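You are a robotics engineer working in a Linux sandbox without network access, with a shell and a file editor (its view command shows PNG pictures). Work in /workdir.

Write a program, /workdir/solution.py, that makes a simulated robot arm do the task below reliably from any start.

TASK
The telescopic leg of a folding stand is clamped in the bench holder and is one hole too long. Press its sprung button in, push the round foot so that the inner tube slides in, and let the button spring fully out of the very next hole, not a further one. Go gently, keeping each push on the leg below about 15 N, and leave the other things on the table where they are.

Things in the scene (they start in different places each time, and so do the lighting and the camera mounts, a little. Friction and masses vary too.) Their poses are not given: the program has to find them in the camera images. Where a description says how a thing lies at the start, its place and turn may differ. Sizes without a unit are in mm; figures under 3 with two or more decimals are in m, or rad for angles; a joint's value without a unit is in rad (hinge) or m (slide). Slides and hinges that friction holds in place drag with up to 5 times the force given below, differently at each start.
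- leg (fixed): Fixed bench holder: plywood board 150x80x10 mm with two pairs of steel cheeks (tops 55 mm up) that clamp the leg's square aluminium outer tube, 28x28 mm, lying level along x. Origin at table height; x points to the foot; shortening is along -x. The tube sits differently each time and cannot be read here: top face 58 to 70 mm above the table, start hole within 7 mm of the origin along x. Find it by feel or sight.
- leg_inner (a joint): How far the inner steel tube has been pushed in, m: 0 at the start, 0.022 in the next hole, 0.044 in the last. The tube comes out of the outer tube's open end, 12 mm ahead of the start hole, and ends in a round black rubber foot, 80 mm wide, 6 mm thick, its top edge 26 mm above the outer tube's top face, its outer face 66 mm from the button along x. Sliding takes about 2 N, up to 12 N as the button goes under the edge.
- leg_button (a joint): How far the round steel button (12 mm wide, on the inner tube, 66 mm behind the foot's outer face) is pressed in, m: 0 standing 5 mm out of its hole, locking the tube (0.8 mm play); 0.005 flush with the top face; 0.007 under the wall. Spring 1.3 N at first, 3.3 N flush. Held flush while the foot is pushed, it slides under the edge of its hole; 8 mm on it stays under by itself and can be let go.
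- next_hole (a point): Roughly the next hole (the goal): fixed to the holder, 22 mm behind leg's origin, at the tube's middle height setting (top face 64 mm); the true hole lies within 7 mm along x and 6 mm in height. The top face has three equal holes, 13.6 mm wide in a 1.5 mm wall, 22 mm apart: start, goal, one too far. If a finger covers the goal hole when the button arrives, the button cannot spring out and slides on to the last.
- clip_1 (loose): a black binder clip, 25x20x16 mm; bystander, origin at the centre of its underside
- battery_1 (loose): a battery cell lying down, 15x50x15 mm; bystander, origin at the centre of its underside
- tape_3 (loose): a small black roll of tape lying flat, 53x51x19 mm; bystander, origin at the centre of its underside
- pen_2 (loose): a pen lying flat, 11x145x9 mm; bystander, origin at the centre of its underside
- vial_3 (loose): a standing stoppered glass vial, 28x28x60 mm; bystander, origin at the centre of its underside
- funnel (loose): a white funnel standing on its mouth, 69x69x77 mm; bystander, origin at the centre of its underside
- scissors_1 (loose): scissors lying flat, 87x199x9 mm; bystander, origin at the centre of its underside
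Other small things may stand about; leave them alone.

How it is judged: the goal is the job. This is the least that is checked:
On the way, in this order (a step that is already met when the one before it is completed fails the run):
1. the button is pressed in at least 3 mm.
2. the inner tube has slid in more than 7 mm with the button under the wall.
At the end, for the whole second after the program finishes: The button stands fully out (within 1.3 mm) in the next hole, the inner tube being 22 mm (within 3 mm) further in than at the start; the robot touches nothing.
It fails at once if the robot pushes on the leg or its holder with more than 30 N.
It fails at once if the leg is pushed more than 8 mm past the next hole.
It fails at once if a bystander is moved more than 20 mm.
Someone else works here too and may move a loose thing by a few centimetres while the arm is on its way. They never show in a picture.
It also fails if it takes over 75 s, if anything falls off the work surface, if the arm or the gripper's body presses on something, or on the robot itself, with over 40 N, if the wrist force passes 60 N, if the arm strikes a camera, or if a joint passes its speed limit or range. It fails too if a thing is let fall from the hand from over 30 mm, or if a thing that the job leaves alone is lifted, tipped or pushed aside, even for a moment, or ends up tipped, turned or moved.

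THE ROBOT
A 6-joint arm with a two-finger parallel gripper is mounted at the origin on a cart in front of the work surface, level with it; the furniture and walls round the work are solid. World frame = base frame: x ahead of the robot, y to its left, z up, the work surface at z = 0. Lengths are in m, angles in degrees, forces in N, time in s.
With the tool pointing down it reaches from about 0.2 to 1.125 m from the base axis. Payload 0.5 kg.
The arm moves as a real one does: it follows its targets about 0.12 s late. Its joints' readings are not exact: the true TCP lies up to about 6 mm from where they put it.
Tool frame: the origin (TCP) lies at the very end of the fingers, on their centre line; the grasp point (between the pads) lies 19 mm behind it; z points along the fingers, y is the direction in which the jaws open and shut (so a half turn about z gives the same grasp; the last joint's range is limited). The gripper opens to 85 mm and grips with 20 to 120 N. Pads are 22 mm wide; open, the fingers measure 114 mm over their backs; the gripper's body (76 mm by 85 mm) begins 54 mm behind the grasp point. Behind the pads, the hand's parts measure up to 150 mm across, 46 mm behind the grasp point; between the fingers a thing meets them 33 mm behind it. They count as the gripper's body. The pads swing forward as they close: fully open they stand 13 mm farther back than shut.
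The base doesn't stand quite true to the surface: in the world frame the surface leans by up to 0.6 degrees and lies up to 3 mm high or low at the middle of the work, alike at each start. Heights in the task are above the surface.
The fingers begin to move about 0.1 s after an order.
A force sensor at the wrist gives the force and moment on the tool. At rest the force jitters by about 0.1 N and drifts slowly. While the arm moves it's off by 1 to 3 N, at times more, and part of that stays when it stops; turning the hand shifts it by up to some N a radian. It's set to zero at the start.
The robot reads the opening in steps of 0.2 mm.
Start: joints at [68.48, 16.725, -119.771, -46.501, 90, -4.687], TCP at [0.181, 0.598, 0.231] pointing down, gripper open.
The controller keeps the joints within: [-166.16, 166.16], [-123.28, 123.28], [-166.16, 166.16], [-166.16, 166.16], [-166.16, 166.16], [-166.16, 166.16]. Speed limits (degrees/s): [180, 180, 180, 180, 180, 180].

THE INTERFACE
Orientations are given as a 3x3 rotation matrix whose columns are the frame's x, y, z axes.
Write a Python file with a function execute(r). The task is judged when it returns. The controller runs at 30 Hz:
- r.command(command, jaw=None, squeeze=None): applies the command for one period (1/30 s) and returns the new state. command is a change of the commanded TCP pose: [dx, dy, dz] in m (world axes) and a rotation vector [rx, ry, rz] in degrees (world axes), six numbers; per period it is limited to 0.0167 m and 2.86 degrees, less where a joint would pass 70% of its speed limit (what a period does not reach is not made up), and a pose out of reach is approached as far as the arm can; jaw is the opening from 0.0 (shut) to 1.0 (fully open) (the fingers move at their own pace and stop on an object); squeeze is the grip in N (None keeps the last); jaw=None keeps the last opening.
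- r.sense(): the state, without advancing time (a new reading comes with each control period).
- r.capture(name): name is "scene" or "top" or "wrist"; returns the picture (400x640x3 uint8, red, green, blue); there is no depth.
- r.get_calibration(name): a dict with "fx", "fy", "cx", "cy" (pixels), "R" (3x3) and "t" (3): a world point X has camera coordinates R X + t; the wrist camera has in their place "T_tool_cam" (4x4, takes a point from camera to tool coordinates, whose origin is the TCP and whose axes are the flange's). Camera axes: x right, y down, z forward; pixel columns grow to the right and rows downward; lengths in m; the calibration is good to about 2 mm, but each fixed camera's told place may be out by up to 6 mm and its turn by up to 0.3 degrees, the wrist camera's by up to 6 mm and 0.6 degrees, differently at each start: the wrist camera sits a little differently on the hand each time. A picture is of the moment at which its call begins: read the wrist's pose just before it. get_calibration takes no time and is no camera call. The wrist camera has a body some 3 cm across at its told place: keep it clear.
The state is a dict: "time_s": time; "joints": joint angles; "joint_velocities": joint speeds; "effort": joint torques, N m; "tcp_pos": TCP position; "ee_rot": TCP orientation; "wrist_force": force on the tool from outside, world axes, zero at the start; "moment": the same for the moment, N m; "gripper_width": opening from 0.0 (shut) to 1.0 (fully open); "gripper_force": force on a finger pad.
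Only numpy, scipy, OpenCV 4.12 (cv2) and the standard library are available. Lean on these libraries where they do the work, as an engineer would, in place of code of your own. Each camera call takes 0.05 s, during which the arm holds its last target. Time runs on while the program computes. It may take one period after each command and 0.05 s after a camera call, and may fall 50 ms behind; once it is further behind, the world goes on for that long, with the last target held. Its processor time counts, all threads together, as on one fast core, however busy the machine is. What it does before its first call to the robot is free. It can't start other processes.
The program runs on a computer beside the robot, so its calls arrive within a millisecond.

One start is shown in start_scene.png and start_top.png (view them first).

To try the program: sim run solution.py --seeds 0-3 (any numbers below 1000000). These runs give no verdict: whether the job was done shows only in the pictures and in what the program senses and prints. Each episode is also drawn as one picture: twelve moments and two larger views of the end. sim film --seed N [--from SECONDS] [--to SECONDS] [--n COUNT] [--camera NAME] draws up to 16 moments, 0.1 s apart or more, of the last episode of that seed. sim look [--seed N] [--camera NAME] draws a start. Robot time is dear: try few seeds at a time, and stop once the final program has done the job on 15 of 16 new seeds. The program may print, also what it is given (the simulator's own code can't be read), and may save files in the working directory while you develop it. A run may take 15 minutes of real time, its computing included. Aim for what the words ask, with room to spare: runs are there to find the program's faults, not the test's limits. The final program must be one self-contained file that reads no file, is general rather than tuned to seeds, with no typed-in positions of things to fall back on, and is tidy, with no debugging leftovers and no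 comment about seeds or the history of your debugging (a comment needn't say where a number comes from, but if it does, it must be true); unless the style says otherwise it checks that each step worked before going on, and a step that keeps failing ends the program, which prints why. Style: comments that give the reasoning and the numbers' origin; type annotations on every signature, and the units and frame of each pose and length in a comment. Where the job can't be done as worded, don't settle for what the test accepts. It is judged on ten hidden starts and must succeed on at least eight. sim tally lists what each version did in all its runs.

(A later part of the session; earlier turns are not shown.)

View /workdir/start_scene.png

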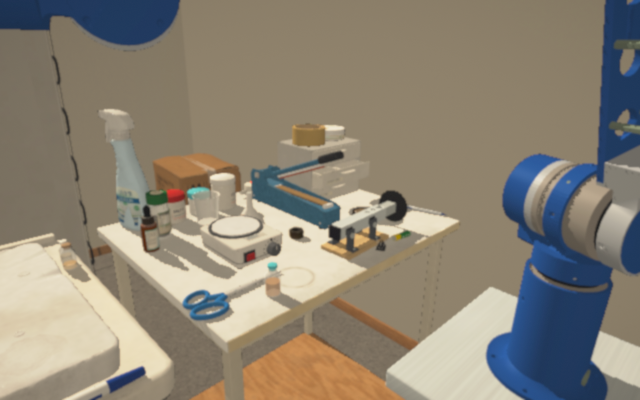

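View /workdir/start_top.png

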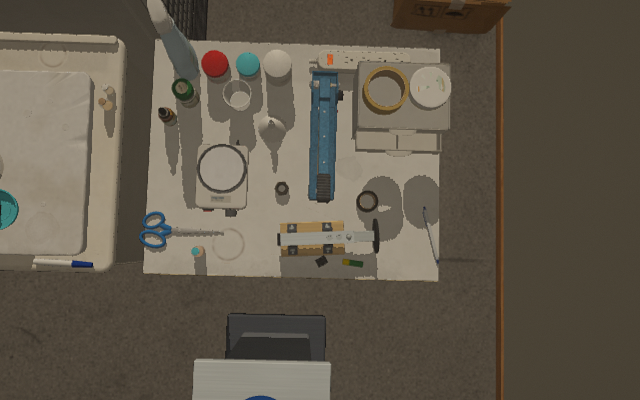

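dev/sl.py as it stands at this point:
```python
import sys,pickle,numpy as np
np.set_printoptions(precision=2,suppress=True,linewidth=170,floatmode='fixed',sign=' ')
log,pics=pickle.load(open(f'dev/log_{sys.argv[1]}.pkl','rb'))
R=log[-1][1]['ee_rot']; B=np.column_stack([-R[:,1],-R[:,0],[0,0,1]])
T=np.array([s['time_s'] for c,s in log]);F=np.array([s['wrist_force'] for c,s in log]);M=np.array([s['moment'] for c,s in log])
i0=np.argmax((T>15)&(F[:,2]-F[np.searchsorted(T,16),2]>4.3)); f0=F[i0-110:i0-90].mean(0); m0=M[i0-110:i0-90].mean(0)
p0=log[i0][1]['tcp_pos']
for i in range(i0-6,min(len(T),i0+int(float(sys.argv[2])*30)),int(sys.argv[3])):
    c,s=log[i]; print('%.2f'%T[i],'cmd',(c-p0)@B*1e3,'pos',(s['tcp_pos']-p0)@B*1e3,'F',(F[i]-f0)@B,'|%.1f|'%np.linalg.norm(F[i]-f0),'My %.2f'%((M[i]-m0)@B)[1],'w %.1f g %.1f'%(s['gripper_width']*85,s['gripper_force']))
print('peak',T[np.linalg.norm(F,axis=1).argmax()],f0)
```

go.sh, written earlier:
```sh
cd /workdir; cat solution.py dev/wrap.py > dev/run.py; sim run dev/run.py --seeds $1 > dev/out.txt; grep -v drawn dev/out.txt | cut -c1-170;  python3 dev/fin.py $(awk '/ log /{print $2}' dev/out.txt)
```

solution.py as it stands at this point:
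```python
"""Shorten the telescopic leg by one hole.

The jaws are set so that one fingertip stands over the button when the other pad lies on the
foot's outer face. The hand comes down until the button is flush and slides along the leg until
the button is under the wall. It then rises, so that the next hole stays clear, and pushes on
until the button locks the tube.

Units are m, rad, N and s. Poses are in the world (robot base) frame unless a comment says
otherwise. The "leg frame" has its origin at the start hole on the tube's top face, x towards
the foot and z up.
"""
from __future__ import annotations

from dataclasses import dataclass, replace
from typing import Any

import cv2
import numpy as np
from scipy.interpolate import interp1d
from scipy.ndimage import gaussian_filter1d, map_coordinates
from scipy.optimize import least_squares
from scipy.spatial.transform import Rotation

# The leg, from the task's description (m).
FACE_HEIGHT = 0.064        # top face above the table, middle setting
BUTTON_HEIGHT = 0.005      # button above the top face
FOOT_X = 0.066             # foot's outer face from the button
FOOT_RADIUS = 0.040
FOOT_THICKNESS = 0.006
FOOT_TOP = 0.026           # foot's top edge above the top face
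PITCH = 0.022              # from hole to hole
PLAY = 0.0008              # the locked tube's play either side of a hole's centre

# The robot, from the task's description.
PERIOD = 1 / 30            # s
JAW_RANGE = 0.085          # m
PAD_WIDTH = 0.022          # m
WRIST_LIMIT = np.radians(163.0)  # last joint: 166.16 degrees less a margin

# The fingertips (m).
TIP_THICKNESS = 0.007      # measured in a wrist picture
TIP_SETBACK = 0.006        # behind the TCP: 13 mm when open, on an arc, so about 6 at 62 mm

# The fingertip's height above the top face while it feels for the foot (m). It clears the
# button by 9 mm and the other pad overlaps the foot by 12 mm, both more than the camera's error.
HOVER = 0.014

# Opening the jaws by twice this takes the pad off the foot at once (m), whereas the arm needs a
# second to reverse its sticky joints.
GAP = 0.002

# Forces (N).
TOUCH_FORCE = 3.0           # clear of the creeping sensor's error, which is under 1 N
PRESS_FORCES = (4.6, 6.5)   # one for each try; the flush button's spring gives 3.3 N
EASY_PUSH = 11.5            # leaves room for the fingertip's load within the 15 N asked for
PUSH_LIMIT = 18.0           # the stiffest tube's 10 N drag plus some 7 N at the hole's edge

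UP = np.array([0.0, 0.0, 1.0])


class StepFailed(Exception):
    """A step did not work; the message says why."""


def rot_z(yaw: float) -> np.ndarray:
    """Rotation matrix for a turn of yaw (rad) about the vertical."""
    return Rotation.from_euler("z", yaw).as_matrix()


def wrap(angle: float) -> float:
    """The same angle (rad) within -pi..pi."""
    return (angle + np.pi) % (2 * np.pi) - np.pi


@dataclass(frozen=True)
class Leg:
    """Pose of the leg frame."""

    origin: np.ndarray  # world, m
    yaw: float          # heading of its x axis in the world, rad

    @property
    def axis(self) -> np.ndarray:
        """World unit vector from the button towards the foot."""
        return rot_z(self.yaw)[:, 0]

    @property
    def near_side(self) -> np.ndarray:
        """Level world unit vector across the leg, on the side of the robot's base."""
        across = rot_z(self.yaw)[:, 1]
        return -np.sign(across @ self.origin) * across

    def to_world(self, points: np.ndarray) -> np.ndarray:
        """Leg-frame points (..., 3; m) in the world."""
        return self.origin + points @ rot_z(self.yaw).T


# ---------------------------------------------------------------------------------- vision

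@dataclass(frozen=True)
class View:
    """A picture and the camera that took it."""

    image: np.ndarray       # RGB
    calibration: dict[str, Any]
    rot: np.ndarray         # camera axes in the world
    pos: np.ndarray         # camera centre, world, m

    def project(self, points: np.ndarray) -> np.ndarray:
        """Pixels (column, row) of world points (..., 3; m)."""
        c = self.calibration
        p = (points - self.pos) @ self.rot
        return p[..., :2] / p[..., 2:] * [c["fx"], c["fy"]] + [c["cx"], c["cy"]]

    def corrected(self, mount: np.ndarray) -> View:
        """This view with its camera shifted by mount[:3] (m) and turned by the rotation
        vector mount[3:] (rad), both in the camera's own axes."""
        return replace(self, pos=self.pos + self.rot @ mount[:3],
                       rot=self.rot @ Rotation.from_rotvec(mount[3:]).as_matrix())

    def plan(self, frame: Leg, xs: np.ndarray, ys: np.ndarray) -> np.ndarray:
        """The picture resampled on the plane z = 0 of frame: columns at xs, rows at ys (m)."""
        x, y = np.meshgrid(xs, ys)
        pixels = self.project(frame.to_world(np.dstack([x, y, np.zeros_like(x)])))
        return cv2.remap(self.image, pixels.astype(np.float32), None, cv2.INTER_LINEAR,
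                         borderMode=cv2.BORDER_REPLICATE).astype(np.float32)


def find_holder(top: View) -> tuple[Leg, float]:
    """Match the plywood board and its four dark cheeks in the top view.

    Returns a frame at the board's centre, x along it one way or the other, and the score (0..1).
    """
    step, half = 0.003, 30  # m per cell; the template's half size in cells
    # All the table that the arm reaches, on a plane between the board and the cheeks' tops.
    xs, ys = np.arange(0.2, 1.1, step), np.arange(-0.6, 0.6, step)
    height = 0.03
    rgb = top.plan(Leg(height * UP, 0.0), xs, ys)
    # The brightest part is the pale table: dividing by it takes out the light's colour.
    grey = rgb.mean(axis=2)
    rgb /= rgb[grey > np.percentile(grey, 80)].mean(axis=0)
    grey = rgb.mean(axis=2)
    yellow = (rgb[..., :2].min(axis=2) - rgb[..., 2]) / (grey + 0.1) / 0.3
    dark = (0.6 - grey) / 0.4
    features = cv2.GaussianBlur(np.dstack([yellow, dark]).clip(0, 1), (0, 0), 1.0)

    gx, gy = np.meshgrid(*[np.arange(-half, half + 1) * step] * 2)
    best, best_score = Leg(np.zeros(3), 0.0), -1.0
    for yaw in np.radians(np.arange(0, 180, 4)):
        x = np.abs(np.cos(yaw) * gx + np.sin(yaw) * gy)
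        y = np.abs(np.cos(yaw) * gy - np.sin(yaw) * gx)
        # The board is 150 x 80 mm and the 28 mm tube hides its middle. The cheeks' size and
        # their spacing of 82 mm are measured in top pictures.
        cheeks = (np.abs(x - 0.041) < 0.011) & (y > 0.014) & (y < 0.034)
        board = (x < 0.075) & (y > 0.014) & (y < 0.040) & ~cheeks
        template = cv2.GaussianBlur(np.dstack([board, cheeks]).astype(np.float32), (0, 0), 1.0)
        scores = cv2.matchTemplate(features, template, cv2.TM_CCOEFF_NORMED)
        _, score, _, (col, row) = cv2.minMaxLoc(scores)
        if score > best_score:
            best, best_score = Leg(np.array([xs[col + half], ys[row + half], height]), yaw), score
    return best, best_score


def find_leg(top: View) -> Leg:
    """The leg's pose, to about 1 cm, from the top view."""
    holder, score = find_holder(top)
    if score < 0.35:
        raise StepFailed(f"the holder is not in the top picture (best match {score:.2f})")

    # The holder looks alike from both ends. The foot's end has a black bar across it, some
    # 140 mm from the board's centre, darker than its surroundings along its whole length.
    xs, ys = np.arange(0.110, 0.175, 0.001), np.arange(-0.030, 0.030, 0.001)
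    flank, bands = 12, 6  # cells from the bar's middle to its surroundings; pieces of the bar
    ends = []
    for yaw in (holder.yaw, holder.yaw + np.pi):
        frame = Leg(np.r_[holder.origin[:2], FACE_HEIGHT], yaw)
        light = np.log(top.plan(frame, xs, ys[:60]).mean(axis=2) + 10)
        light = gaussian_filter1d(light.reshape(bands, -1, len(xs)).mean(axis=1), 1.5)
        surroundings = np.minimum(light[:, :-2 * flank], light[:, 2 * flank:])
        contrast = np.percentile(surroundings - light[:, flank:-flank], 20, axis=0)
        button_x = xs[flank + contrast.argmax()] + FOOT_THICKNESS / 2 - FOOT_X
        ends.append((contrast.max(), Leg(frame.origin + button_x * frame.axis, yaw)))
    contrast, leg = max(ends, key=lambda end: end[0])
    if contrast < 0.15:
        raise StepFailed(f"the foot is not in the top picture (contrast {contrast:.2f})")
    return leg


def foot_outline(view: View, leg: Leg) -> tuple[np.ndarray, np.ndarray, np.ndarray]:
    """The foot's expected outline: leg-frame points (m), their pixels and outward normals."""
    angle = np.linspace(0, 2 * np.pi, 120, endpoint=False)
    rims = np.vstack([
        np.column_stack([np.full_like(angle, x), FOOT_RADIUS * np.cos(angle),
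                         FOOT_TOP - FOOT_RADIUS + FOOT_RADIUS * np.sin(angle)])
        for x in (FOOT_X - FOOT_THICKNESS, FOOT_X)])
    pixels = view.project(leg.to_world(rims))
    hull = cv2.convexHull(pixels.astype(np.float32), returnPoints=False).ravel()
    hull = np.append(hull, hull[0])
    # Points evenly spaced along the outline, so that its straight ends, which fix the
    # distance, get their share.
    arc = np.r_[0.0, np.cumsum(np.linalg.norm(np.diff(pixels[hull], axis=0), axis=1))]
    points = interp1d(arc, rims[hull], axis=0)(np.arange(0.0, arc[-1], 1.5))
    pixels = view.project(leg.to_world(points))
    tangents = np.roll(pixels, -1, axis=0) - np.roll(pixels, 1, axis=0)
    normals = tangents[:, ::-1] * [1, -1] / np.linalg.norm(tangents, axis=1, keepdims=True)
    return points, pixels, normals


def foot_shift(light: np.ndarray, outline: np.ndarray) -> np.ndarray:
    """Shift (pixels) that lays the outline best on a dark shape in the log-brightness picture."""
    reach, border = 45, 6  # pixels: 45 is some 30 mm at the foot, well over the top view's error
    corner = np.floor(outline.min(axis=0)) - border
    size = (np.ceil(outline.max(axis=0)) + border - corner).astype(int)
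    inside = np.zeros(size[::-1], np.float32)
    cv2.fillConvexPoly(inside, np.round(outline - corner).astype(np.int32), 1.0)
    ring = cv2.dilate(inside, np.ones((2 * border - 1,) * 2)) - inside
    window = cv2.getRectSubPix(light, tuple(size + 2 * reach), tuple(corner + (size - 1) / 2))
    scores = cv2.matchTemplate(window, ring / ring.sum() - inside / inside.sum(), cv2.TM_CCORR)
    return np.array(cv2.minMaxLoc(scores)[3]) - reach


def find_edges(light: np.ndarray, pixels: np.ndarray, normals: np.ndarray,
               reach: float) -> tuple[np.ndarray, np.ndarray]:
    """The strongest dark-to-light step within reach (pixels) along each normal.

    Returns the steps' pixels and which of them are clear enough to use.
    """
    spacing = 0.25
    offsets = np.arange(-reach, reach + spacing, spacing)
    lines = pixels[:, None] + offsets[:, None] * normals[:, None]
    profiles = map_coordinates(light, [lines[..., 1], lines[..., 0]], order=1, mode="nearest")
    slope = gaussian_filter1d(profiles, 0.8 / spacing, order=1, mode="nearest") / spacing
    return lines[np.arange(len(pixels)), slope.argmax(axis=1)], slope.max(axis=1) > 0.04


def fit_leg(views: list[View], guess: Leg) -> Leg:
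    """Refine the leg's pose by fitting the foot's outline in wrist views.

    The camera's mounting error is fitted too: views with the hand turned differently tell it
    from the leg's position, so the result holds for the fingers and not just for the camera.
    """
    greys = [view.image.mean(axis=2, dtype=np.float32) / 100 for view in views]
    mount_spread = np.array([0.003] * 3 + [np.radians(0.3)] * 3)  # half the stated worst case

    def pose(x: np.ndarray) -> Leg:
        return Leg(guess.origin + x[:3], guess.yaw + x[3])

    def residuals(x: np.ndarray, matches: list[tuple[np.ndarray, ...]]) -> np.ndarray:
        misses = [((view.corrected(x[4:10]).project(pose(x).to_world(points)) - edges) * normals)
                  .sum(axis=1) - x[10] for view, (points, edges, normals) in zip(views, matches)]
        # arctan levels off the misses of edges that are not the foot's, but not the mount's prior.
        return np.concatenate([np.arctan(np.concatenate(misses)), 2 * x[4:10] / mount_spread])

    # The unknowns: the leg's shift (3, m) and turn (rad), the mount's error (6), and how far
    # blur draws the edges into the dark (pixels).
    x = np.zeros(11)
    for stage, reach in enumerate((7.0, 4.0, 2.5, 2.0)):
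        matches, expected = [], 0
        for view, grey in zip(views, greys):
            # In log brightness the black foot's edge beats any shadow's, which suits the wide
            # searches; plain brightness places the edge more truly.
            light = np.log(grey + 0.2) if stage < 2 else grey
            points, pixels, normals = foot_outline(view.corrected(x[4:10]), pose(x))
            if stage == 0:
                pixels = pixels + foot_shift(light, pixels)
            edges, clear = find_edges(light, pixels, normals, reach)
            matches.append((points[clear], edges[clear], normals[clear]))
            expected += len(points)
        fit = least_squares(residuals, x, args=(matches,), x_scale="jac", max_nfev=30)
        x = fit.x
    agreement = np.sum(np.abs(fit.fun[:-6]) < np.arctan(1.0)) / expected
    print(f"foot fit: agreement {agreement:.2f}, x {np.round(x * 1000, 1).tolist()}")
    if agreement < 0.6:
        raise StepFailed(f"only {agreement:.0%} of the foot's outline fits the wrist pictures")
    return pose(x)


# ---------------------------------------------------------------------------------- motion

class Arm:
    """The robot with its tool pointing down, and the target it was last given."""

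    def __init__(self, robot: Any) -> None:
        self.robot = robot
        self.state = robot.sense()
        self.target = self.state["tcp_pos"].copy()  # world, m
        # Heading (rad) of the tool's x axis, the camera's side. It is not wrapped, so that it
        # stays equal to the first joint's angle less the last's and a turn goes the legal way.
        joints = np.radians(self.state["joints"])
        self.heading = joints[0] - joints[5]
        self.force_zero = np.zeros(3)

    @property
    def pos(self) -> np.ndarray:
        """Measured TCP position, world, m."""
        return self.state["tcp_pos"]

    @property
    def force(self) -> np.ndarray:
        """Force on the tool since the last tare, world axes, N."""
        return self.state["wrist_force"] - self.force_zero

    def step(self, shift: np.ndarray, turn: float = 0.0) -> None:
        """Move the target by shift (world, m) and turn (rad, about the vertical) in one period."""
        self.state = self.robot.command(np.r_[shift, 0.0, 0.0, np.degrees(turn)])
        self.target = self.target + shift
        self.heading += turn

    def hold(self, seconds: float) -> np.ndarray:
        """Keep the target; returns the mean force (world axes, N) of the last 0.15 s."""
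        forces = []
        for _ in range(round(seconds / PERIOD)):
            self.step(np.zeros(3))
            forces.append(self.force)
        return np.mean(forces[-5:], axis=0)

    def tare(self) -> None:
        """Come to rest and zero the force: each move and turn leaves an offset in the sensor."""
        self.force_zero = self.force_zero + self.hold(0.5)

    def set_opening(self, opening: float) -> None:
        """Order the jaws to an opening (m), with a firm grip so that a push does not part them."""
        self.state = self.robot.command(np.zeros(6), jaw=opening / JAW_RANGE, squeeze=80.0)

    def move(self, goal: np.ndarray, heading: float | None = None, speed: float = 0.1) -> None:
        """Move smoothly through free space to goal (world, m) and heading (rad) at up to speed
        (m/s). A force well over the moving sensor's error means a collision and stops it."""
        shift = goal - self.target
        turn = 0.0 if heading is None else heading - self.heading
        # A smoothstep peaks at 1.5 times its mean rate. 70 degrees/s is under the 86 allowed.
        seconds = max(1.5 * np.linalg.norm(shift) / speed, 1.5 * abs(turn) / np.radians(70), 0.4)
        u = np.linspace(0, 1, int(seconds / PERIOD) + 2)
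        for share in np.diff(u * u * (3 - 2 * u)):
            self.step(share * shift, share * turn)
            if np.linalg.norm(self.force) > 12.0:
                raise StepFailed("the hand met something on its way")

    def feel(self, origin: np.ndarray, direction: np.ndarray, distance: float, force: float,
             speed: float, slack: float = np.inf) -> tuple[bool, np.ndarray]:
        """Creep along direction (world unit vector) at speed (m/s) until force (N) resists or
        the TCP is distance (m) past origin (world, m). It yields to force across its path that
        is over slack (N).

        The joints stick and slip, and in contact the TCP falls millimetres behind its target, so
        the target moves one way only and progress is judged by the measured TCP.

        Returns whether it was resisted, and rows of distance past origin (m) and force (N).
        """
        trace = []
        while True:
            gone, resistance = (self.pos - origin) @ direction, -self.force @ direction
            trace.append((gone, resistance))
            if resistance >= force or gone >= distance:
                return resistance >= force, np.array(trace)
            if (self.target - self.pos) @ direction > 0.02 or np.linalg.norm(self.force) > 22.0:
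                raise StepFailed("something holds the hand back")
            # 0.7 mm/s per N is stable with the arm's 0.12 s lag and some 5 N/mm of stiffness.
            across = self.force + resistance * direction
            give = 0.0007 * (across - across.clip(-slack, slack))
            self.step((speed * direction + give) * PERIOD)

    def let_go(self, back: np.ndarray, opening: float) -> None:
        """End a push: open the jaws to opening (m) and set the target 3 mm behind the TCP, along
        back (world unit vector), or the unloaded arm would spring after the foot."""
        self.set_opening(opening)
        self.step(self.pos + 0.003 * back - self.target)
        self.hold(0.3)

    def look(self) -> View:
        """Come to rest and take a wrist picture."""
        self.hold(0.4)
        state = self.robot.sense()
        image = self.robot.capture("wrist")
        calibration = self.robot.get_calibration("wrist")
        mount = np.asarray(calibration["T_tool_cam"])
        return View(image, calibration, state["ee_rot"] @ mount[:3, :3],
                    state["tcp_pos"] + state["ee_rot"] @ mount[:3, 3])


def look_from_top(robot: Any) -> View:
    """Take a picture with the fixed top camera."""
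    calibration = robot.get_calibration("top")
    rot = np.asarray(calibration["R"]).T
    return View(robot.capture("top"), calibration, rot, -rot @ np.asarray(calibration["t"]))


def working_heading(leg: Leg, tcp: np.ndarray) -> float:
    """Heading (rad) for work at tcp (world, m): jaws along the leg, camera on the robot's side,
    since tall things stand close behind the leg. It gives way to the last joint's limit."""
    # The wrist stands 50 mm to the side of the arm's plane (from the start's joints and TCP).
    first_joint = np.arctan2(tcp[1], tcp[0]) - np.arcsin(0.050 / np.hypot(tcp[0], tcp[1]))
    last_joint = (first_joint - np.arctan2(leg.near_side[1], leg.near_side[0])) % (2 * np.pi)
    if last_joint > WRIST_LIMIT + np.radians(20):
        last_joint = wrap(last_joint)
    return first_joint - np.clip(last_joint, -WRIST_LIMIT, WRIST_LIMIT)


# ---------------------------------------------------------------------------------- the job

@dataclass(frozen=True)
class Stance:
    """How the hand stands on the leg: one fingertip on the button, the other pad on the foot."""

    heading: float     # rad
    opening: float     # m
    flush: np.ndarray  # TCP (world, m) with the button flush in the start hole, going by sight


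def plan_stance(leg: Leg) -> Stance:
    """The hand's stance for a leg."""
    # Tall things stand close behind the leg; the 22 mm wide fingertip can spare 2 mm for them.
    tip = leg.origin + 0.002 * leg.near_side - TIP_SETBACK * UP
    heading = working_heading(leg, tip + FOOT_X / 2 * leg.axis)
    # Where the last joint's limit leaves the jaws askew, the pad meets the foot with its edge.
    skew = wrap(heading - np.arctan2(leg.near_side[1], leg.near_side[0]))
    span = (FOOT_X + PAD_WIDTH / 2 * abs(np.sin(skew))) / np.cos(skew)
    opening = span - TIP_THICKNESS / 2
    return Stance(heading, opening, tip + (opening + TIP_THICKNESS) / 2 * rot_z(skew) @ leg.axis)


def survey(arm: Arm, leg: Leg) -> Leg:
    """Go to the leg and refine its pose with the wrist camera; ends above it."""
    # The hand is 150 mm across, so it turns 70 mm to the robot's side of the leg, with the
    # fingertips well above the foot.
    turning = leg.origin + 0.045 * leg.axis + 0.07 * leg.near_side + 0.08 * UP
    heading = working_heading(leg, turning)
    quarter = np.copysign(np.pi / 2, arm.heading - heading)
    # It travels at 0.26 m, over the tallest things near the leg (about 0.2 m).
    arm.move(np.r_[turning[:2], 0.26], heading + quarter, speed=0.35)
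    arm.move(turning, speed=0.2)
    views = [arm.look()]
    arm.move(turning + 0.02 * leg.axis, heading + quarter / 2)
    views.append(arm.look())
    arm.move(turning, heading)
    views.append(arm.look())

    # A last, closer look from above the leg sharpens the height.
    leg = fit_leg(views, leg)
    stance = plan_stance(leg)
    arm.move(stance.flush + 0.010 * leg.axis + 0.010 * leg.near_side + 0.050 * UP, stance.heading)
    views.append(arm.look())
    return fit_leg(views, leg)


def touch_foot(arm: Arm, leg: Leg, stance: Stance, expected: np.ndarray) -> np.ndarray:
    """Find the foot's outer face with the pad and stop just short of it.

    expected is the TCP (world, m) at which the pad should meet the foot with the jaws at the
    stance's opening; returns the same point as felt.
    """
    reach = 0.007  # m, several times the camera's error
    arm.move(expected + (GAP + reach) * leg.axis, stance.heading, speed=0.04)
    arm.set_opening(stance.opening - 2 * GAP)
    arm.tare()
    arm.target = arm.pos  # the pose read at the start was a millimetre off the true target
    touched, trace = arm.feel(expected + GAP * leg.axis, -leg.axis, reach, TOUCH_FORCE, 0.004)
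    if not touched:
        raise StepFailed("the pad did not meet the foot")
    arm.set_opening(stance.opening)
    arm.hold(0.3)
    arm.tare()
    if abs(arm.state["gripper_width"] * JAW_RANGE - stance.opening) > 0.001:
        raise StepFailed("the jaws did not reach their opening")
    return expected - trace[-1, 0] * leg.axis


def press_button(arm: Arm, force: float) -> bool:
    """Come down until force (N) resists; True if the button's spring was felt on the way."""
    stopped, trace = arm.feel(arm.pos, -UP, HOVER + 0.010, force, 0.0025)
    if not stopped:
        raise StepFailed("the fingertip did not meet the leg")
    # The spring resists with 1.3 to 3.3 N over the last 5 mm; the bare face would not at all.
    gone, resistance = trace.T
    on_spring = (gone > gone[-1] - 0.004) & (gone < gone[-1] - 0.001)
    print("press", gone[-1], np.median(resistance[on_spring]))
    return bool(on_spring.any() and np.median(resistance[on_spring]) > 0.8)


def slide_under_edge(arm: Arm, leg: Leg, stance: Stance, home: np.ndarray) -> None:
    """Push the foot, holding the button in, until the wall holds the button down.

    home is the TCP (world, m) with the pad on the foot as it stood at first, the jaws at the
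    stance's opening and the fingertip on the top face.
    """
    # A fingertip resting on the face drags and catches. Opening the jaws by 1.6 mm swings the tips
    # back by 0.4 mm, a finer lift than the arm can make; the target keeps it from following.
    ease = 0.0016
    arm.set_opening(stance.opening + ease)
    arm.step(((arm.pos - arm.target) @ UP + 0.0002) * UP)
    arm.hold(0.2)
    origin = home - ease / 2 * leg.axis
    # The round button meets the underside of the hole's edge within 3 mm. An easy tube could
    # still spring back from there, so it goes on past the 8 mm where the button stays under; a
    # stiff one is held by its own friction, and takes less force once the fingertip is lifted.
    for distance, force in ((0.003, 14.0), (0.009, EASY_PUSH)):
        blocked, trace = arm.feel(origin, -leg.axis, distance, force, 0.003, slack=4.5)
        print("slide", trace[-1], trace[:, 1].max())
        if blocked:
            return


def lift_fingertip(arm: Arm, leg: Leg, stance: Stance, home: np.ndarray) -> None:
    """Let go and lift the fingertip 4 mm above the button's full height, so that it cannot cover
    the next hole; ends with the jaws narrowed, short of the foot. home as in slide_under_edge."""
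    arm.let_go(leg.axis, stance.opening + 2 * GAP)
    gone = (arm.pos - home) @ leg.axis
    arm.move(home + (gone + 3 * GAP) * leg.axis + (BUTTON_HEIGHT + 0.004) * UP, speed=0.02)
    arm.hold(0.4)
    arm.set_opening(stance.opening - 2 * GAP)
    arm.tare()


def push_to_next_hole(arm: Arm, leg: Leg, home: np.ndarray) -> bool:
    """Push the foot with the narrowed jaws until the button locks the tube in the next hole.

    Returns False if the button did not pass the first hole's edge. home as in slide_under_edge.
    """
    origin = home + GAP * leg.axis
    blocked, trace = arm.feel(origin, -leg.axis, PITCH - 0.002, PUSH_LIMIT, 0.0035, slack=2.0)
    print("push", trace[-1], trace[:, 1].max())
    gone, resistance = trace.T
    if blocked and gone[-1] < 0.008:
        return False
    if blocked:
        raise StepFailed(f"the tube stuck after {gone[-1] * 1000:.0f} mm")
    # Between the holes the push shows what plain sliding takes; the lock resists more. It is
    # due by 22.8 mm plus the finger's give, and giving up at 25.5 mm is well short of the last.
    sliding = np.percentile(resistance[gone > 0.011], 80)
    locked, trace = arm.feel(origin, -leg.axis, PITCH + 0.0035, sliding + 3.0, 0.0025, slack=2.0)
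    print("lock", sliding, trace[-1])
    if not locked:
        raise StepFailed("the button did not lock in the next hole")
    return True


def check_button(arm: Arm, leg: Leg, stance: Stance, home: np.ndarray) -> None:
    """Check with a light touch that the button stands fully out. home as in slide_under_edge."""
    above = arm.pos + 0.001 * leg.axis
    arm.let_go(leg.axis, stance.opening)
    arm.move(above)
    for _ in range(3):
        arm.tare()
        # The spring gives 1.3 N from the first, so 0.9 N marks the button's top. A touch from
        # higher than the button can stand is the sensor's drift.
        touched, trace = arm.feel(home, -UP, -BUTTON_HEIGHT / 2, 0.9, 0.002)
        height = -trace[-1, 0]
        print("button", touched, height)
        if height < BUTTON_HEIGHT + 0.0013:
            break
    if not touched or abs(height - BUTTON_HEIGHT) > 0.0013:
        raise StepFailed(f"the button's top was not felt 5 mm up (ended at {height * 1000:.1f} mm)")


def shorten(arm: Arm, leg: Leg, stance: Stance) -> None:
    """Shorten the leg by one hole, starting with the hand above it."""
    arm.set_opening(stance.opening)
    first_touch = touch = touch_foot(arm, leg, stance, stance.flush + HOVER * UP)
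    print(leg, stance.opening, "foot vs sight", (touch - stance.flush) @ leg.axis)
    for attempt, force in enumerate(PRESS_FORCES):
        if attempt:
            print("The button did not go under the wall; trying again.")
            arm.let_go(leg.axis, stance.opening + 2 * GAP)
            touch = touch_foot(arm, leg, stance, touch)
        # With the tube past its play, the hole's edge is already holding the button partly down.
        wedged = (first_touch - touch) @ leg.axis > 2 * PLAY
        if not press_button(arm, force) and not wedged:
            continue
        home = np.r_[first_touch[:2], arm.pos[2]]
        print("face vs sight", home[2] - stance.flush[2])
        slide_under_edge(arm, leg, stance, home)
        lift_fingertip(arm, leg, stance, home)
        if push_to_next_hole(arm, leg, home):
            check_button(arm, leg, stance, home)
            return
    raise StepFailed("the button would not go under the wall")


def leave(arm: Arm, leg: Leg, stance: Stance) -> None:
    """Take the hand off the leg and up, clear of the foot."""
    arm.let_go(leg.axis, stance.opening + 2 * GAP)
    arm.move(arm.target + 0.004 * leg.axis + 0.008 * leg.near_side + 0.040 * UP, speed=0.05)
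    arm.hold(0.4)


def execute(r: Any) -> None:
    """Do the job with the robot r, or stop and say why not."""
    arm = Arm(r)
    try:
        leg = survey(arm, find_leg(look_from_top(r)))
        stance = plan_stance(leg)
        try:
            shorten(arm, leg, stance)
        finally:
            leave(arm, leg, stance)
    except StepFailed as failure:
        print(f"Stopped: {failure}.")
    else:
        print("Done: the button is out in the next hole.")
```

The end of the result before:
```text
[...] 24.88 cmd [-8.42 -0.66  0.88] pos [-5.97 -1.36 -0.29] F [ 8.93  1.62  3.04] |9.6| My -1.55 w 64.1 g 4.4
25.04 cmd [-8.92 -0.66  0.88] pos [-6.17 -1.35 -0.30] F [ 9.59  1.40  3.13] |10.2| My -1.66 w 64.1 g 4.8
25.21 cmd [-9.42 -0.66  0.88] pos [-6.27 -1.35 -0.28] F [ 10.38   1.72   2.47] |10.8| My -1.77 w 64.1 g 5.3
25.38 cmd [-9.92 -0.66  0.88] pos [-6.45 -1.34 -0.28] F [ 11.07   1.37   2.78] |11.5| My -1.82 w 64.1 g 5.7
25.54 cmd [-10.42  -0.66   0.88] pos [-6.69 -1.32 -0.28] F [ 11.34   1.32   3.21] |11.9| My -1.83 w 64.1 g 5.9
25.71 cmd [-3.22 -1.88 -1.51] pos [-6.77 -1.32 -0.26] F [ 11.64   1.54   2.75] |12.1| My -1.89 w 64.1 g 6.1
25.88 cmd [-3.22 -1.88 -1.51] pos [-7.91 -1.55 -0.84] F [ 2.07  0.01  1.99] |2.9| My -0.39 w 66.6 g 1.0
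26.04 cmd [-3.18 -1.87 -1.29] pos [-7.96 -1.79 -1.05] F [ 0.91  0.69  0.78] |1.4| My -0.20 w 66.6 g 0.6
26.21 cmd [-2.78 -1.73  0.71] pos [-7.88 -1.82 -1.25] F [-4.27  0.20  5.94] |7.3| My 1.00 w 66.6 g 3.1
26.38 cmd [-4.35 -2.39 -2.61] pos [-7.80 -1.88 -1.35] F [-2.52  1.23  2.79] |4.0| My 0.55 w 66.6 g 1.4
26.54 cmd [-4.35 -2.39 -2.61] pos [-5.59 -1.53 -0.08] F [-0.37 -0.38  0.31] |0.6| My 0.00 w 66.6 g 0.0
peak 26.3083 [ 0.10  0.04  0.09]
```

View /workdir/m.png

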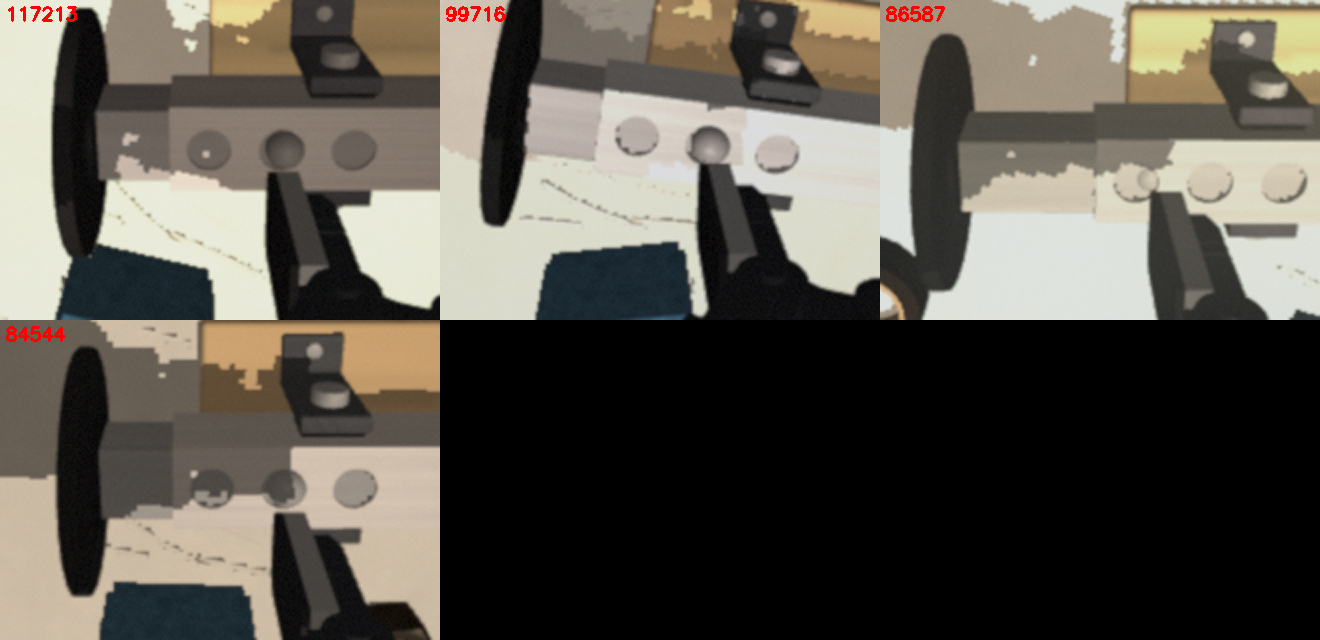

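```bash
cd /workdir; cat > dev/ha.py <<'E'
import sys,pickle,numpy as np
for k in sys.argv[1:]:
    log,pics=pickle.load(open(f'dev/log_{k}.pkl','rb'))
    S=[s for c,s in log]; W=np.array([s['gripper_width']*85 for s in S]); T=np.array([s['time_s'] for s in S])
    i0=np.argmax((T>18)&(W>W[np.searchsorted(T,18)]+.3))-3
    sg=np.sign(S[i0]['ee_rot'][1,1]); A=lambda s:(s['tcp_pos']+s['ee_rot']@[0,sg*.035,-.006])[2]*1e3
    f0=S[i0-120]['wrist_force']
    print(k,' '.join('%.2f/%.0f'%(A(s)-A(S[i0]),abs((s['wrist_force']-f0)@s['ee_rot'][:,1])) for s in S[i0:i0+130:6]))
E
python3 dev/ha.py 117213 99716 86587 84544
```

```text
117213 0.00/1 -0.02/3 -0.02/3 -0.03/3 -0.23/3 -0.38/5 -0.42/6 -0.42/8 -0.42/9 -0.42/11 -0.42/11 -0.42/12 -0.42/12 -0.42/12 -0.42/13 -0.43/14 -0.42/14 -0.62/2 -0.80/1 -1.04/5 0.96/0 6.16/0
99716 0.00/2 -0.07/1 -0.07/1 -0.07/1 -0.14/2 -0.20/3 -0.23/6 -0.24/6 -0.24/6 -0.24/6 -0.25/6 -0.25/7 -0.27/7 -0.30/8 -0.33/9 -0.36/10 -0.39/11 -0.38/0 -0.37/0 -0.40/0 1.61/1 6.50/0
86587 0.00/3 0.11/0 0.11/0 0.11/1 -0.14/2 -0.37/4 -0.39/4 -0.42/6 -0.44/7 -0.46/7 -0.47/8 -0.39/8 -0.37/7 -0.35/6 -0.31/6 -0.28/7 -0.30/8 -0.31/9 -0.31/10 -0.33/11 -0.34/12 -0.78/2
84544 0.00/0 -0.05/2 -0.05/2 -0.06/2 -0.10/2 -0.22/2 -0.35/3 -0.38/5 -0.40/5 -0.42/6 -0.43/7 -0.45/8 -0.38/9 -0.39/10 -0.39/9 -0.39/8 -0.38/8 -0.38/7 -0.38/7 -0.38/6 -0.37/6 -0.37/6
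```

```bash
cd /workdir; python3 - <<'E'
s=open('solution.py').read()
def rep(a,b):
    global s
    assert a in s, a
    s=s.replace(a,b)
a=s.index("    def step(self"); b=s.index("    def hold(self")
s=s[:a]+'''    def step(self, shift: np.ndarray, turn: float = 0.0) -> None:
        """Move the target by shift (world, m) and turn (rad, about the vertical) in one period."""
        # The firm grip keeps a push on one pad from parting the jaws.
        self.state = self.robot.command(np.r_[shift, 0.0, 0.0, np.degrees(turn)],
                                        jaw=self.opening / JAW_RANGE, squeeze=80.0)
        self.target = self.target + shift
        self.heading += turn

'''+s[b:]
a=s.index("    def set_opening(self"); b=s.index("    def move(self")
s=s[:a]+s[b:]
import re
s=re.sub(r"(arm|self)\.set_opening\((.*)\)\n",r"\1.opening = \2\n",s)
rep("        self.force_zero = np.zeros(3)\n","        self.opening = JAW_RANGE  # the jaws' order, m\n        self.force_zero = np.zeros(3)\n")
a=s.index("    def feel(self"); b=s.index("    def let_go(self")
s=s[:a]+'''    def creep(self, direction: np.ndarray, speed: float, slack: float) -> None:
        """One period's move along direction (world unit vector) at speed (m/s), yielding to any
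        force across the path that is over slack (N).

        The joints stick and slip, and in contact the TCP falls millimetres behind its target, so
        the target moves one way only and callers judge progress by the measured TCP.
        """
        if (self.target - self.pos) @ direction > 0.02 or np.linalg.norm(self.force) > 22.0:
            raise StepFailed("something holds the hand back")
        # 0.7 mm/s per N is stable with the arm's 0.12 s lag and some 5 N/mm of stiffness.
        across = self.force - (self.force @ direction) * direction
        give = 0.0007 * (across - across.clip(-slack, slack))
        self.step((speed * direction + give) * PERIOD)

    def feel(self, origin: np.ndarray, direction: np.ndarray, distance: float, force: float,
             speed: float, slack: float = np.inf) -> tuple[bool, np.ndarray]:
        """Creep until force (N) resists or the TCP is distance (m) past origin (world, m).

        Returns whether it was resisted, and rows of distance past origin (m) and force (N).
        """
        trace = []
        while True:
            gone, resistance = (self.pos - origin) @ direction, -self.force @ direction
            trace.append((gone, resistance))
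            if resistance >= force or gone >= distance:
                return resistance >= force, np.array(trace)
            self.creep(direction, speed, slack)

'''+s[b:]
a=s.index("def slide_under_edge("); b=s.index("def lift_fingertip")
s=s[:a]+'''def slide_to_edge(arm: Arm, leg: Leg, stance: Stance, home: np.ndarray, limit: float) -> bool:
    """Push the foot with up to limit (N), holding the button in; True once the wall holds it down.

    home is the TCP (world, m) with the pad on the foot as it stood at first, the jaws at the
    stance's opening and the fingertip on the top face.
    """
    # A fingertip resting on the face drags and catches, and the hand sinks and tips under the
    # push by more than the arm can finely correct. The jaws can: opening them swings the tips up.
    clearance, most = 0.00025, 0.004  # m; any wider and the fingertip would leave the button
    tip = arm.state["ee_rot"].T @ (-stance.opening / 2 * leg.axis)  # tool frame, m
    face = (arm.pos + arm.state["ee_rot"] @ tip)[2]
    arm.step(((arm.pos - arm.target) @ UP + 0.0002) * UP)  # stop pressing further
    while True:
        sunk = face - (arm.pos + arm.state["ee_rot"] @ tip)[2]
        arm.opening = stance.opening + np.clip((sunk + clearance) / TIP_RISE, 0.0, most)
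        arm.creep(-leg.axis, 0.003, slack=4.5)
        widened = arm.state["gripper_width"] * JAW_RANGE - stance.opening
        travel = (home - arm.pos) @ leg.axis - widened / 2
        # The round button meets the underside of the hole's edge within 3 mm. An easy tube could
        # still spring back from there, so it goes on past the 8 mm where the button stays under;
        # a stiff one is held by its own friction, and takes less once the fingertip is lifted.
        at_edge = travel > 0.003
        if travel > 0.009 or arm.force @ leg.axis > (EASY_PUSH if at_edge else limit):
            print("slide", travel, arm.force @ leg.axis, widened)
            return at_edge


'''+s[b:]
s=s.replace("slide_under_edge","slide_to_edge")
rep('''    arm.let_go(leg.axis, stance.opening + 2 * GAP)
    gone =''','''    arm.let_go(leg.axis, stance.opening + 0.010)  # wide enough to raise the tips by 2.5 mm
    gone =''')
rep("def push_to_next_hole(arm: Arm, leg: Leg, home: np.ndarray) -> bool:","def push_to_next_hole(arm: Arm, leg: Leg, home: np.ndarray, limit: float) -> bool:")
rep("    Returns False if the button did not pass the first hole's edge. home as in slide_to_edge.","    Returns False if limit (N) did not take the button past the first hole's edge. home as in\n    slide_to_edge.")
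rep("PITCH - 0.002, PUSH_LIMIT,","PITCH - 0.002, limit,")
rep("    above = arm.pos + 0.001 * leg.axis\n","    above = arm.pos\n")
rep("for attempt, force in enumerate(PRESS_FORCES):","for attempt, (press, limit) in enumerate(TRIES):")
rep("press_button(arm, force) and","press_button(arm, press) and")
rep('''        slide_to_edge(arm, leg, stance, home)
        lift_fingertip(arm, leg, stance, home)
        if push_to_next_hole(arm, leg, home):''','''        if not slide_to_edge(arm, leg, stance, home, limit):
            continue
        lift_fingertip(arm, leg, stance, home)
        if push_to_next_hole(arm, leg, home, limit):''')
rep('''            arm.let_go(leg.axis, stance.opening + 2 * GAP)
            touch =''','''            arm.let_go(leg.axis, stance.opening + 0.010)
            touch =''')
a=s.index("TOUCH_FORCE = "); b=s.index("UP = np")
s=s[:a]+'''TOUCH_FORCE = 3.0          # clear of the creeping sensor's error, which is under 1 N
EASY_PUSH = 11.0           # leaves room for the fingertip's load within the 15 N asked for
# Each try's press on the button, whose spring gives 3.3 N when flush, and its limit on the push.
# Only a second try may pass 15 N: the stiffest tube drags with 10 N, and the edge adds up to 7.
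TRIES = ((4.6, 14.0), (5.5, 17.5))

'''+s[b:]
rep("so about 6 at 62 mm\n","so about 6 at 62 mm\nTIP_RISE = 0.25            # the slope of that arc there: rise per unit of opening\n")
rep("    opening = span - TIP_THICKNESS / 2\n","    # Half a millimetre narrower than centres the fingertip, as the jaws widen during the slide.\n    opening = span - TIP_THICKNESS / 2 - 0.0005\n")
open('solution.py','w').write(s)
E
bash dev/go.sh 21,38,50,25; python3 dev/sl.py 117213 6 6;python3 dev/sl.py 86587 6 6
```

View /workdir/m.png

```text
seed 21: ran (41.23 s, 1.7 s of it while the program computed)
  peaks (forces smoothed over 0.04 s; joint_speed as a share of its limit): {'wrist_N': 17.87, 'joint_speed': 0.4}
  printed:
    foot fit: agreement 0.92, x [-3.8, -8.7, -5.4, 24.0, -0.7, 0.5, 0.2, 1.9, -4.9, -0.9, 658.6]
    foot fit: agreement 0.89, x [-0.0, -0.1, 0.6, -2.9, -0.0, 0.6, 0.2, 1.5, -7.3, 0.9, 693.3]
    Leg(origin=array([ 0.45004894, -0.12437696,  0.05920242]), yaw=np.float64(4.977873990590118)) 0.062 foot vs sight 0.0004092511295012679
    press 0.01353372208572387 2.5049131691065893
    face vs sight 0.0009221312158432943
    slide 0.004145028762085189 11.131517168803626 0.003943676814988278
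    push [0.02014455 5.47738694] 12.016353969133453
    lock 8.860105222596724 [ 0.02328884 11.93892779]
    button True 0.005228959686729276
    Done: the button is out in the next hole.
    log 117213
seed 38: ran (39.78 s, 0.95 s of it while the program computed)
  peaks (forces smoothed over 0.04 s; joint_speed as a share of its limit): {'wrist_N': 12.99, 'joint_speed': 0.39}
  printed:
    foot fit: agreement 0.92, x [-3.5, -6.9, -4.1, 8.9, -1.5, -2.8, -0.9, 5.5, -2.5, -0.2, 668.1]
    foot fit: agreement 0.89, x [0.0, 0.2, -0.6, 2.8, -1.7, -2.9, -0.9, 6.0, -1.9, -2.8, 605.2]
    Leg(origin=array([ 0.46792588, -0.25566655,  0.05931576]), yaw=np.float64(5.038250622797104)) 0.062 foot vs sight 0.0004549176704287356
    press 0.014551433243976689 2.214227873192054
    face vs sight 0.0006589542640041343
    slide 0.00404248806218349 11.052139379420264 0.003943676814988278
    push [0.02040434 3.67982906] 10.082638997895359
    lock 6.764292123649765 [0.02318466 9.82935852]
    button True 0.005285765817871185
    Done: the button is out in the next hole.
    log 86587
seed 50: ran (39.45 s, 1.62 s of it while the program computed)
  peaks (forces smoothed over 0.04 s; joint_speed as a share of its limit): {'wrist_N': 10.96, 'joint_speed': 0.39}
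  printed:
    foot fit: agreement 1.00, x [5.7, -1.4, -3.3, -39.5, -2.9, -0.1, -0.0, 3.7, -1.1, 0.4, 797.9]
    foot fit: agreement 0.96, x [-0.2, 0.4, -1.1, 5.5, -3.6, -0.1, 0.0, 4.8, 2.0, -4.5, 726.9]
    Leg(origin=array([ 0.4565167 , -0.16562456,  0.05961177]), yaw=np.float64(5.132243873919711)) 0.062 foot vs sight 0.0005579668395185093
    press 0.01297812135255897 2.3258255817048905
    face vs sight 0.0021335320579527126
    slide 0.009094678121036403 4.882509668672165 0.003943676814988278
    push [0.02005784 1.42829601] 4.883829210991393
    lock 4.654910099913669 [0.02329085 7.76143116]
    button True 0.005318546639447634
    Done: the button is out in the next hole.
    log 104512
seed 25: ran (39.56 s, 0.92 s of it while the program computed)
  peaks (forces smoothed over 0.04 s; joint_speed as a share of its limit): {'wrist_N': 11.14, 'joint_speed': 0.39}
  printed:
    foot fit: agreement 0.95, x [2.4, -2.6, -0.5, -14.6, 2.6, -2.8, -1.0, 2.3, 3.5, 0.8, 720.8]
    foot fit: agreement 0.93, x [0.2, -0.2, -0.1, -1.4, 2.8, -3.1, -1.1, 1.7, 2.6, 1.9, 724.2]
    Leg(origin=array([ 0.44199928, -0.31338357,  0.06335438]), yaw=np.float64(4.801076130903603)) 0.062 foot vs sight 0.0007189880667131216
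    press 0.013974506161467906 2.316885671376256
    face vs sight 0.0010771038406479708
    slide 0.0038596918630386208 11.180616699733013 0.003943676814988278
    push [0.0201389  2.11089555] 8.615854047810068
    lock 5.57197678970465 [0.02318958 8.75003392]
    button True 0.005239952515111834
    Done: the button is out in the next hole.
    log 123367
4 run
20.98 cmd [ 0.56 -0.50 -1.09] pos [ 0.03  0.03  0.41] F [-0.68 -0.23  2.91] |3.0| My 0.25 w 62.0 g 1.5
21.18 cmd [ 0.56 -0.50 -1.59] pos [ 0.00  0.00  0.00] F [-0.58 -0.23  4.97] |5.0| My 0.32 w 62.0 g 2.5
21.38 cmd [ 0.06 -0.50 -0.85] pos [ 0.36 -0.08  0.01] F [ 1.48  0.76  2.92] |3.4| My -0.18 w 63.1 g 1.4
21.58 cmd [-0.54 -0.50 -0.85] pos [ 0.37 -0.08  0.01] F [ 1.73  0.34  2.94] |3.4| My -0.19 w 63.1 g 1.5
21.78 cmd [-1.14 -0.50 -0.85] pos [ 0.24 -0.26 -0.03] F [ 2.96  1.70  3.03] |4.6| My -0.45 w 63.1 g 1.5
21.98 cmd [-1.74 -0.50 -0.85] pos [-1.01 -0.68 -0.34] F [ 3.82  0.53  3.13] |5.0| My -0.59 w 63.4 g 1.8
22.18 cmd [-2.34 -0.50 -0.85] pos [-2.54 -0.87 -0.65] F [ 4.29 -0.16  2.88] |5.2| My -0.64 w 64.8 g 2.0
22.38 cmd [-2.94 -0.50 -0.85] pos [-3.04 -0.85 -0.76] F [ 6.30 -0.43  0.36] |6.3| My -0.88 w 65.8 g 3.0
22.58 cmd [-3.54 -0.50 -0.85] pos [-3.30 -0.85 -0.80] F [ 7.47 -0.25 -0.40] |7.5| My -1.05 w 65.9 g 3.6
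22.78 cmd [-4.14 -0.50 -0.85] pos [-3.78 -0.84 -0.81] F [ 7.30 -0.41  0.04] |7.3| My -1.06 w 65.9 g 3.6
22.98 cmd [-4.74 -0.50 -0.85] pos [-4.33 -0.83 -0.82] F [ 7.32 -0.59  0.61] |7.4| My -1.07 w 65.9 g 3.7
23.18 cmd [-5.34 -0.50 -0.85] pos [-4.89 -0.81 -0.84] F [ 7.34 -0.87  1.14] |7.5| My -1.08 w 65.9 g 3.7
23.38 cmd [-5.94 -0.50 -0.85] pos [-5.44 -0.80 -0.86] F [ 7.30 -0.91  1.67] |7.5| My -1.10 w 65.9 g 3.7
23.58 cmd [-6.54 -0.50 -0.85] pos [-5.97 -0.79 -0.87] F [ 7.42 -1.09  2.05] |7.8| My -1.15 w 65.9 g 3.8
23.78 cmd [-7.14 -0.50 -0.85] pos [-6.36 -0.77 -0.87] F [ 8.40 -1.26  1.63] |8.6| My -1.30 w 65.9 g 4.0
23.98 cmd [-7.74 -0.50 -0.85] pos [-6.64 -0.77 -0.86] F [ 9.30 -1.31  1.16] |9.5| My -1.44 w 65.9 g 4.6
24.18 cmd [-8.34 -0.50 -0.85] pos [-6.89 -0.76 -0.86] F [ 9.96 -1.14  0.17] |10.0| My -1.58 w 65.9 g 5.0
24.38 cmd [-8.94 -0.50 -0.85] pos [-7.17 -0.76 -0.85] F [10.77 -1.13 -0.84] |10.9| My -1.72 w 65.9 g 5.4
24.58 cmd [-3.54 -1.30 -2.05] pos [-8.41 -0.64 -1.08] F [ 0.88  0.28  0.42] |1.0| My -0.05 w 71.7 g 0.0
24.78 cmd [-3.53 -1.29 -1.99] pos [-8.33 -0.78 -1.10] F [ 0.50 -0.09 -0.18] |0.5| My -0.01 w 72.0 g 0.0
24.98 cmd [-3.16 -1.24  0.13] pos [-6.97 -1.73 -1.12] F [ 0.19 -0.00  0.37] |0.4| My -0.01 w 72.0 g 0.0
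25.18 cmd [-2.52 -1.15  3.83] pos [-5.40 -2.26 -0.01] F [ 0.09  0.24 -0.07] |0.3| My -0.01 w 72.0 g 0.0
25.38 cmd [-1.97 -1.07  7.01] pos [-3.37 -1.14  5.46] F [ 0.26 -0.01 -0.22] |0.3| My 0.00 w 72.0 g 0.0
25.58 cmd [-1.83 -1.05  7.80] pos [-2.55 -0.62  8.71] F [ 0.19  0.08  0.15] |0.3| My 0.00 w 72.0 g 0.0
25.78 cmd [-1.83 -1.05  7.80] pos [-2.50 -0.59  9.02] F [ 0.02 -0.07 -0.12] |0.1| My 0.01 w 72.0 g 0.0
25.98 cmd [-1.83 -1.05  7.80] pos [-2.48 -0.57  9.03] F [-0.02 -0.02 -0.16] |0.2| My -0.00 w 72.0 g 0.0
26.18 cmd [-1.83 -1.05  7.80] pos [-2.46 -0.56  9.03] F [ 0.03 -0.08 -0.23] |0.2| My 0.00 w 58.0 g 0.0
26.38 cmd [-1.83 -1.05  7.80] pos [-2.46 -0.56  9.04] F [-0.07 -0.12 -0.23] |0.3| My 0.01 w 58.0 g 0.0
26.58 cmd [-2.42 -1.05  7.80] pos [-2.46 -0.56  9.03] F [ 0.06 -0.10 -0.13] |0.2| My 0.01 w 58.0 g 0.0
26.78 cmd [-3.12 -1.05  7.80] pos [-2.46 -0.55  9.04] F [ 0.06 -0.09 -0.20] |0.2| My 0.00 w 58.0 g 0.0
26.98 cmd [-3.82 -1.05  7.80] pos [-2.46 -0.56  9.03] F [-0.08 -0.23 -0.15] |0.3| My 0.01 w 58.0 g 0.0
peak 27.95 [-0.21  0.02  0.11]
20.90 cmd [ 0.60 -0.73 -1.14] pos [-0.03 -0.03  0.41] F [-0.63  1.73  2.93] |3.5| My 0.24 w 62.0 g 1.5
21.10 cmd [ 0.60 -0.73 -1.02] pos [ 0.00  0.00  0.00] F [-1.61  1.05  5.26] |5.6| My 0.51 w 62.0 g 2.7
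21.30 cmd [-0.00 -0.73 -0.93] pos [ 0.23 -0.07  0.06] F [ 1.78  2.15  2.96] |4.1| My -0.27 w 63.1 g 1.4
21.50 cmd [-0.60 -0.73 -0.93] pos [ 0.09 -0.18  0.02] F [ 2.00  2.31  2.87] |4.2| My -0.29 w 63.0 g 1.5
21.70 cmd [-1.20 -0.73 -0.93] pos [-0.66 -0.85 -0.35] F [ 2.95  1.37  3.27] |4.6| My -0.47 w 63.6 g 1.8
21.90 cmd [-1.80 -0.73 -0.93] pos [-1.47 -1.45 -0.70] F [ 3.19  1.30  3.21] |4.7| My -0.46 w 64.8 g 1.7
22.10 cmd [-2.40 -0.73 -0.93] pos [-1.96 -1.81 -0.89] F [ 3.04  1.09  2.67] |4.2| My -0.45 w 65.9 g 1.4
22.30 cmd [-3.00 -0.73 -0.93] pos [-2.39 -1.87 -0.99] F [ 3.16  0.29  2.65] |4.1| My -0.47 w 65.9 g 1.5
22.50 cmd [-3.60 -0.73 -0.92] pos [-3.24 -1.52 -1.05] F [ 4.77 -1.89  5.19] |7.3| My -0.68 w 65.9 g 2.7
22.70 cmd [-4.20 -0.73 -0.84] pos [-3.31 -1.50 -1.01] F [ 6.78 -2.31  4.37] |8.4| My -0.96 w 65.9 g 3.6
22.90 cmd [-4.80 -0.73 -0.84] pos [-3.35 -1.50 -0.98] F [ 8.27 -2.14  3.07] |9.1| My -1.17 w 65.9 g 4.2
23.10 cmd [-5.40 -0.73 -0.84] pos [-3.57 -1.47 -0.96] F [ 8.67 -2.33  3.41] |9.6| My -1.24 w 65.9 g 4.7
23.30 cmd [-6.00 -0.73 -0.84] pos [-3.79 -1.45 -0.95] F [ 9.23 -2.45  3.97] |10.3| My -1.31 w 65.9 g 5.1
23.50 cmd [-6.60 -0.73 -0.84] pos [-5.22 -1.50 -0.93] F [ 7.23 -1.41  2.83] |7.9| My -1.03 w 65.9 g 3.8
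23.70 cmd [-7.20 -0.73 -0.84] pos [-6.14 -1.50 -0.93] F [ 6.79 -1.56  2.66] |7.5| My -1.02 w 65.9 g 3.5
23.90 cmd [-7.80 -0.73 -0.84] pos [-6.50 -1.49 -0.92] F [ 7.94 -1.45  2.16] |8.3| My -1.18 w 65.9 g 4.0
24.10 cmd [-8.40 -0.73 -0.84] pos [-6.76 -1.47 -0.90] F [ 8.82 -1.40  1.43] |9.0| My -1.33 w 65.9 g 4.5
24.30 cmd [-9.00 -0.73 -0.84] pos [-7.00 -1.46 -0.88] F [ 9.88 -1.37  0.61] |10.0| My -1.49 w 65.9 g 5.1
24.50 cmd [-9.60 -0.73 -0.84] pos [-7.24 -1.44 -0.87] F [10.71 -1.31 -0.14] |10.8| My -1.63 w 65.9 g 5.6
24.70 cmd [-3.75 -2.00 -2.09] pos [-8.71 -1.43 -1.39] F [-2.87 -0.47 -1.07] |3.1| My 0.20 w 69.5 g 0.0
24.90 cmd [-3.75 -2.00 -2.09] pos [-8.90 -1.47 -1.56] F [-0.00 -0.31 -0.48] |0.6| My 0.01 w 72.0 g 0.0
25.10 cmd [-3.52 -1.88 -0.43] pos [-7.83 -1.38 -1.35] F [ 0.52 -0.07 -0.17] |0.6| My 0.00 w 72.0 g 0.0
25.30 cmd [-3.01 -1.62  3.17] pos [-5.76 -1.72 -0.46] F [-0.03 -0.13 -0.68] |0.7| My 0.01 w 72.0 g 0.0
25.50 cmd [-2.53 -1.38  6.59] pos [-3.95 -1.25  4.70] F [ 0.02 -0.24 -0.22] |0.3| My -0.00 w 72.0 g 0.0
25.70 cmd [-2.36 -1.29  7.78] pos [-3.08 -0.84  8.43] F [-0.33  0.11 -0.55] |0.7| My 0.00 w 72.0 g 0.0
25.90 cmd [-2.36 -1.29  7.78] pos [-3.00 -0.79  9.00] F [ 0.04  0.09 -0.18] |0.2| My 0.00 w 72.0 g 0.0
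26.10 cmd [-2.36 -1.29  7.78] pos [-3.01 -0.79  9.00] F [-0.01 -0.01 -0.39] |0.4| My -0.00 w 72.0 g 0.0
26.30 cmd [-2.36 -1.29  7.78] pos [-3.02 -0.79  8.99] F [-0.09 -0.09 -0.40] |0.4| My 0.01 w 58.1 g 0.0
26.50 cmd [-2.36 -1.29  7.78] pos [-3.01 -0.79  8.99] F [-0.01 -0.01 -0.30] |0.3| My -0.00 w 58.0 g 0.0
26.70 cmd [-2.83 -1.29  7.78] pos [-3.01 -0.79  9.00] F [-0.10  0.04 -0.32] |0.3| My -0.00 w 58.0 g 0.0
26.90 cmd [-3.53 -1.29  7.78] pos [-3.01 -0.79  9.00] F [ 0.06  0.03 -0.33] |0.3| My 0.00 w 58.0 g 0.0
peak 27.9667 [ 0.11  0.13  0.11]
```

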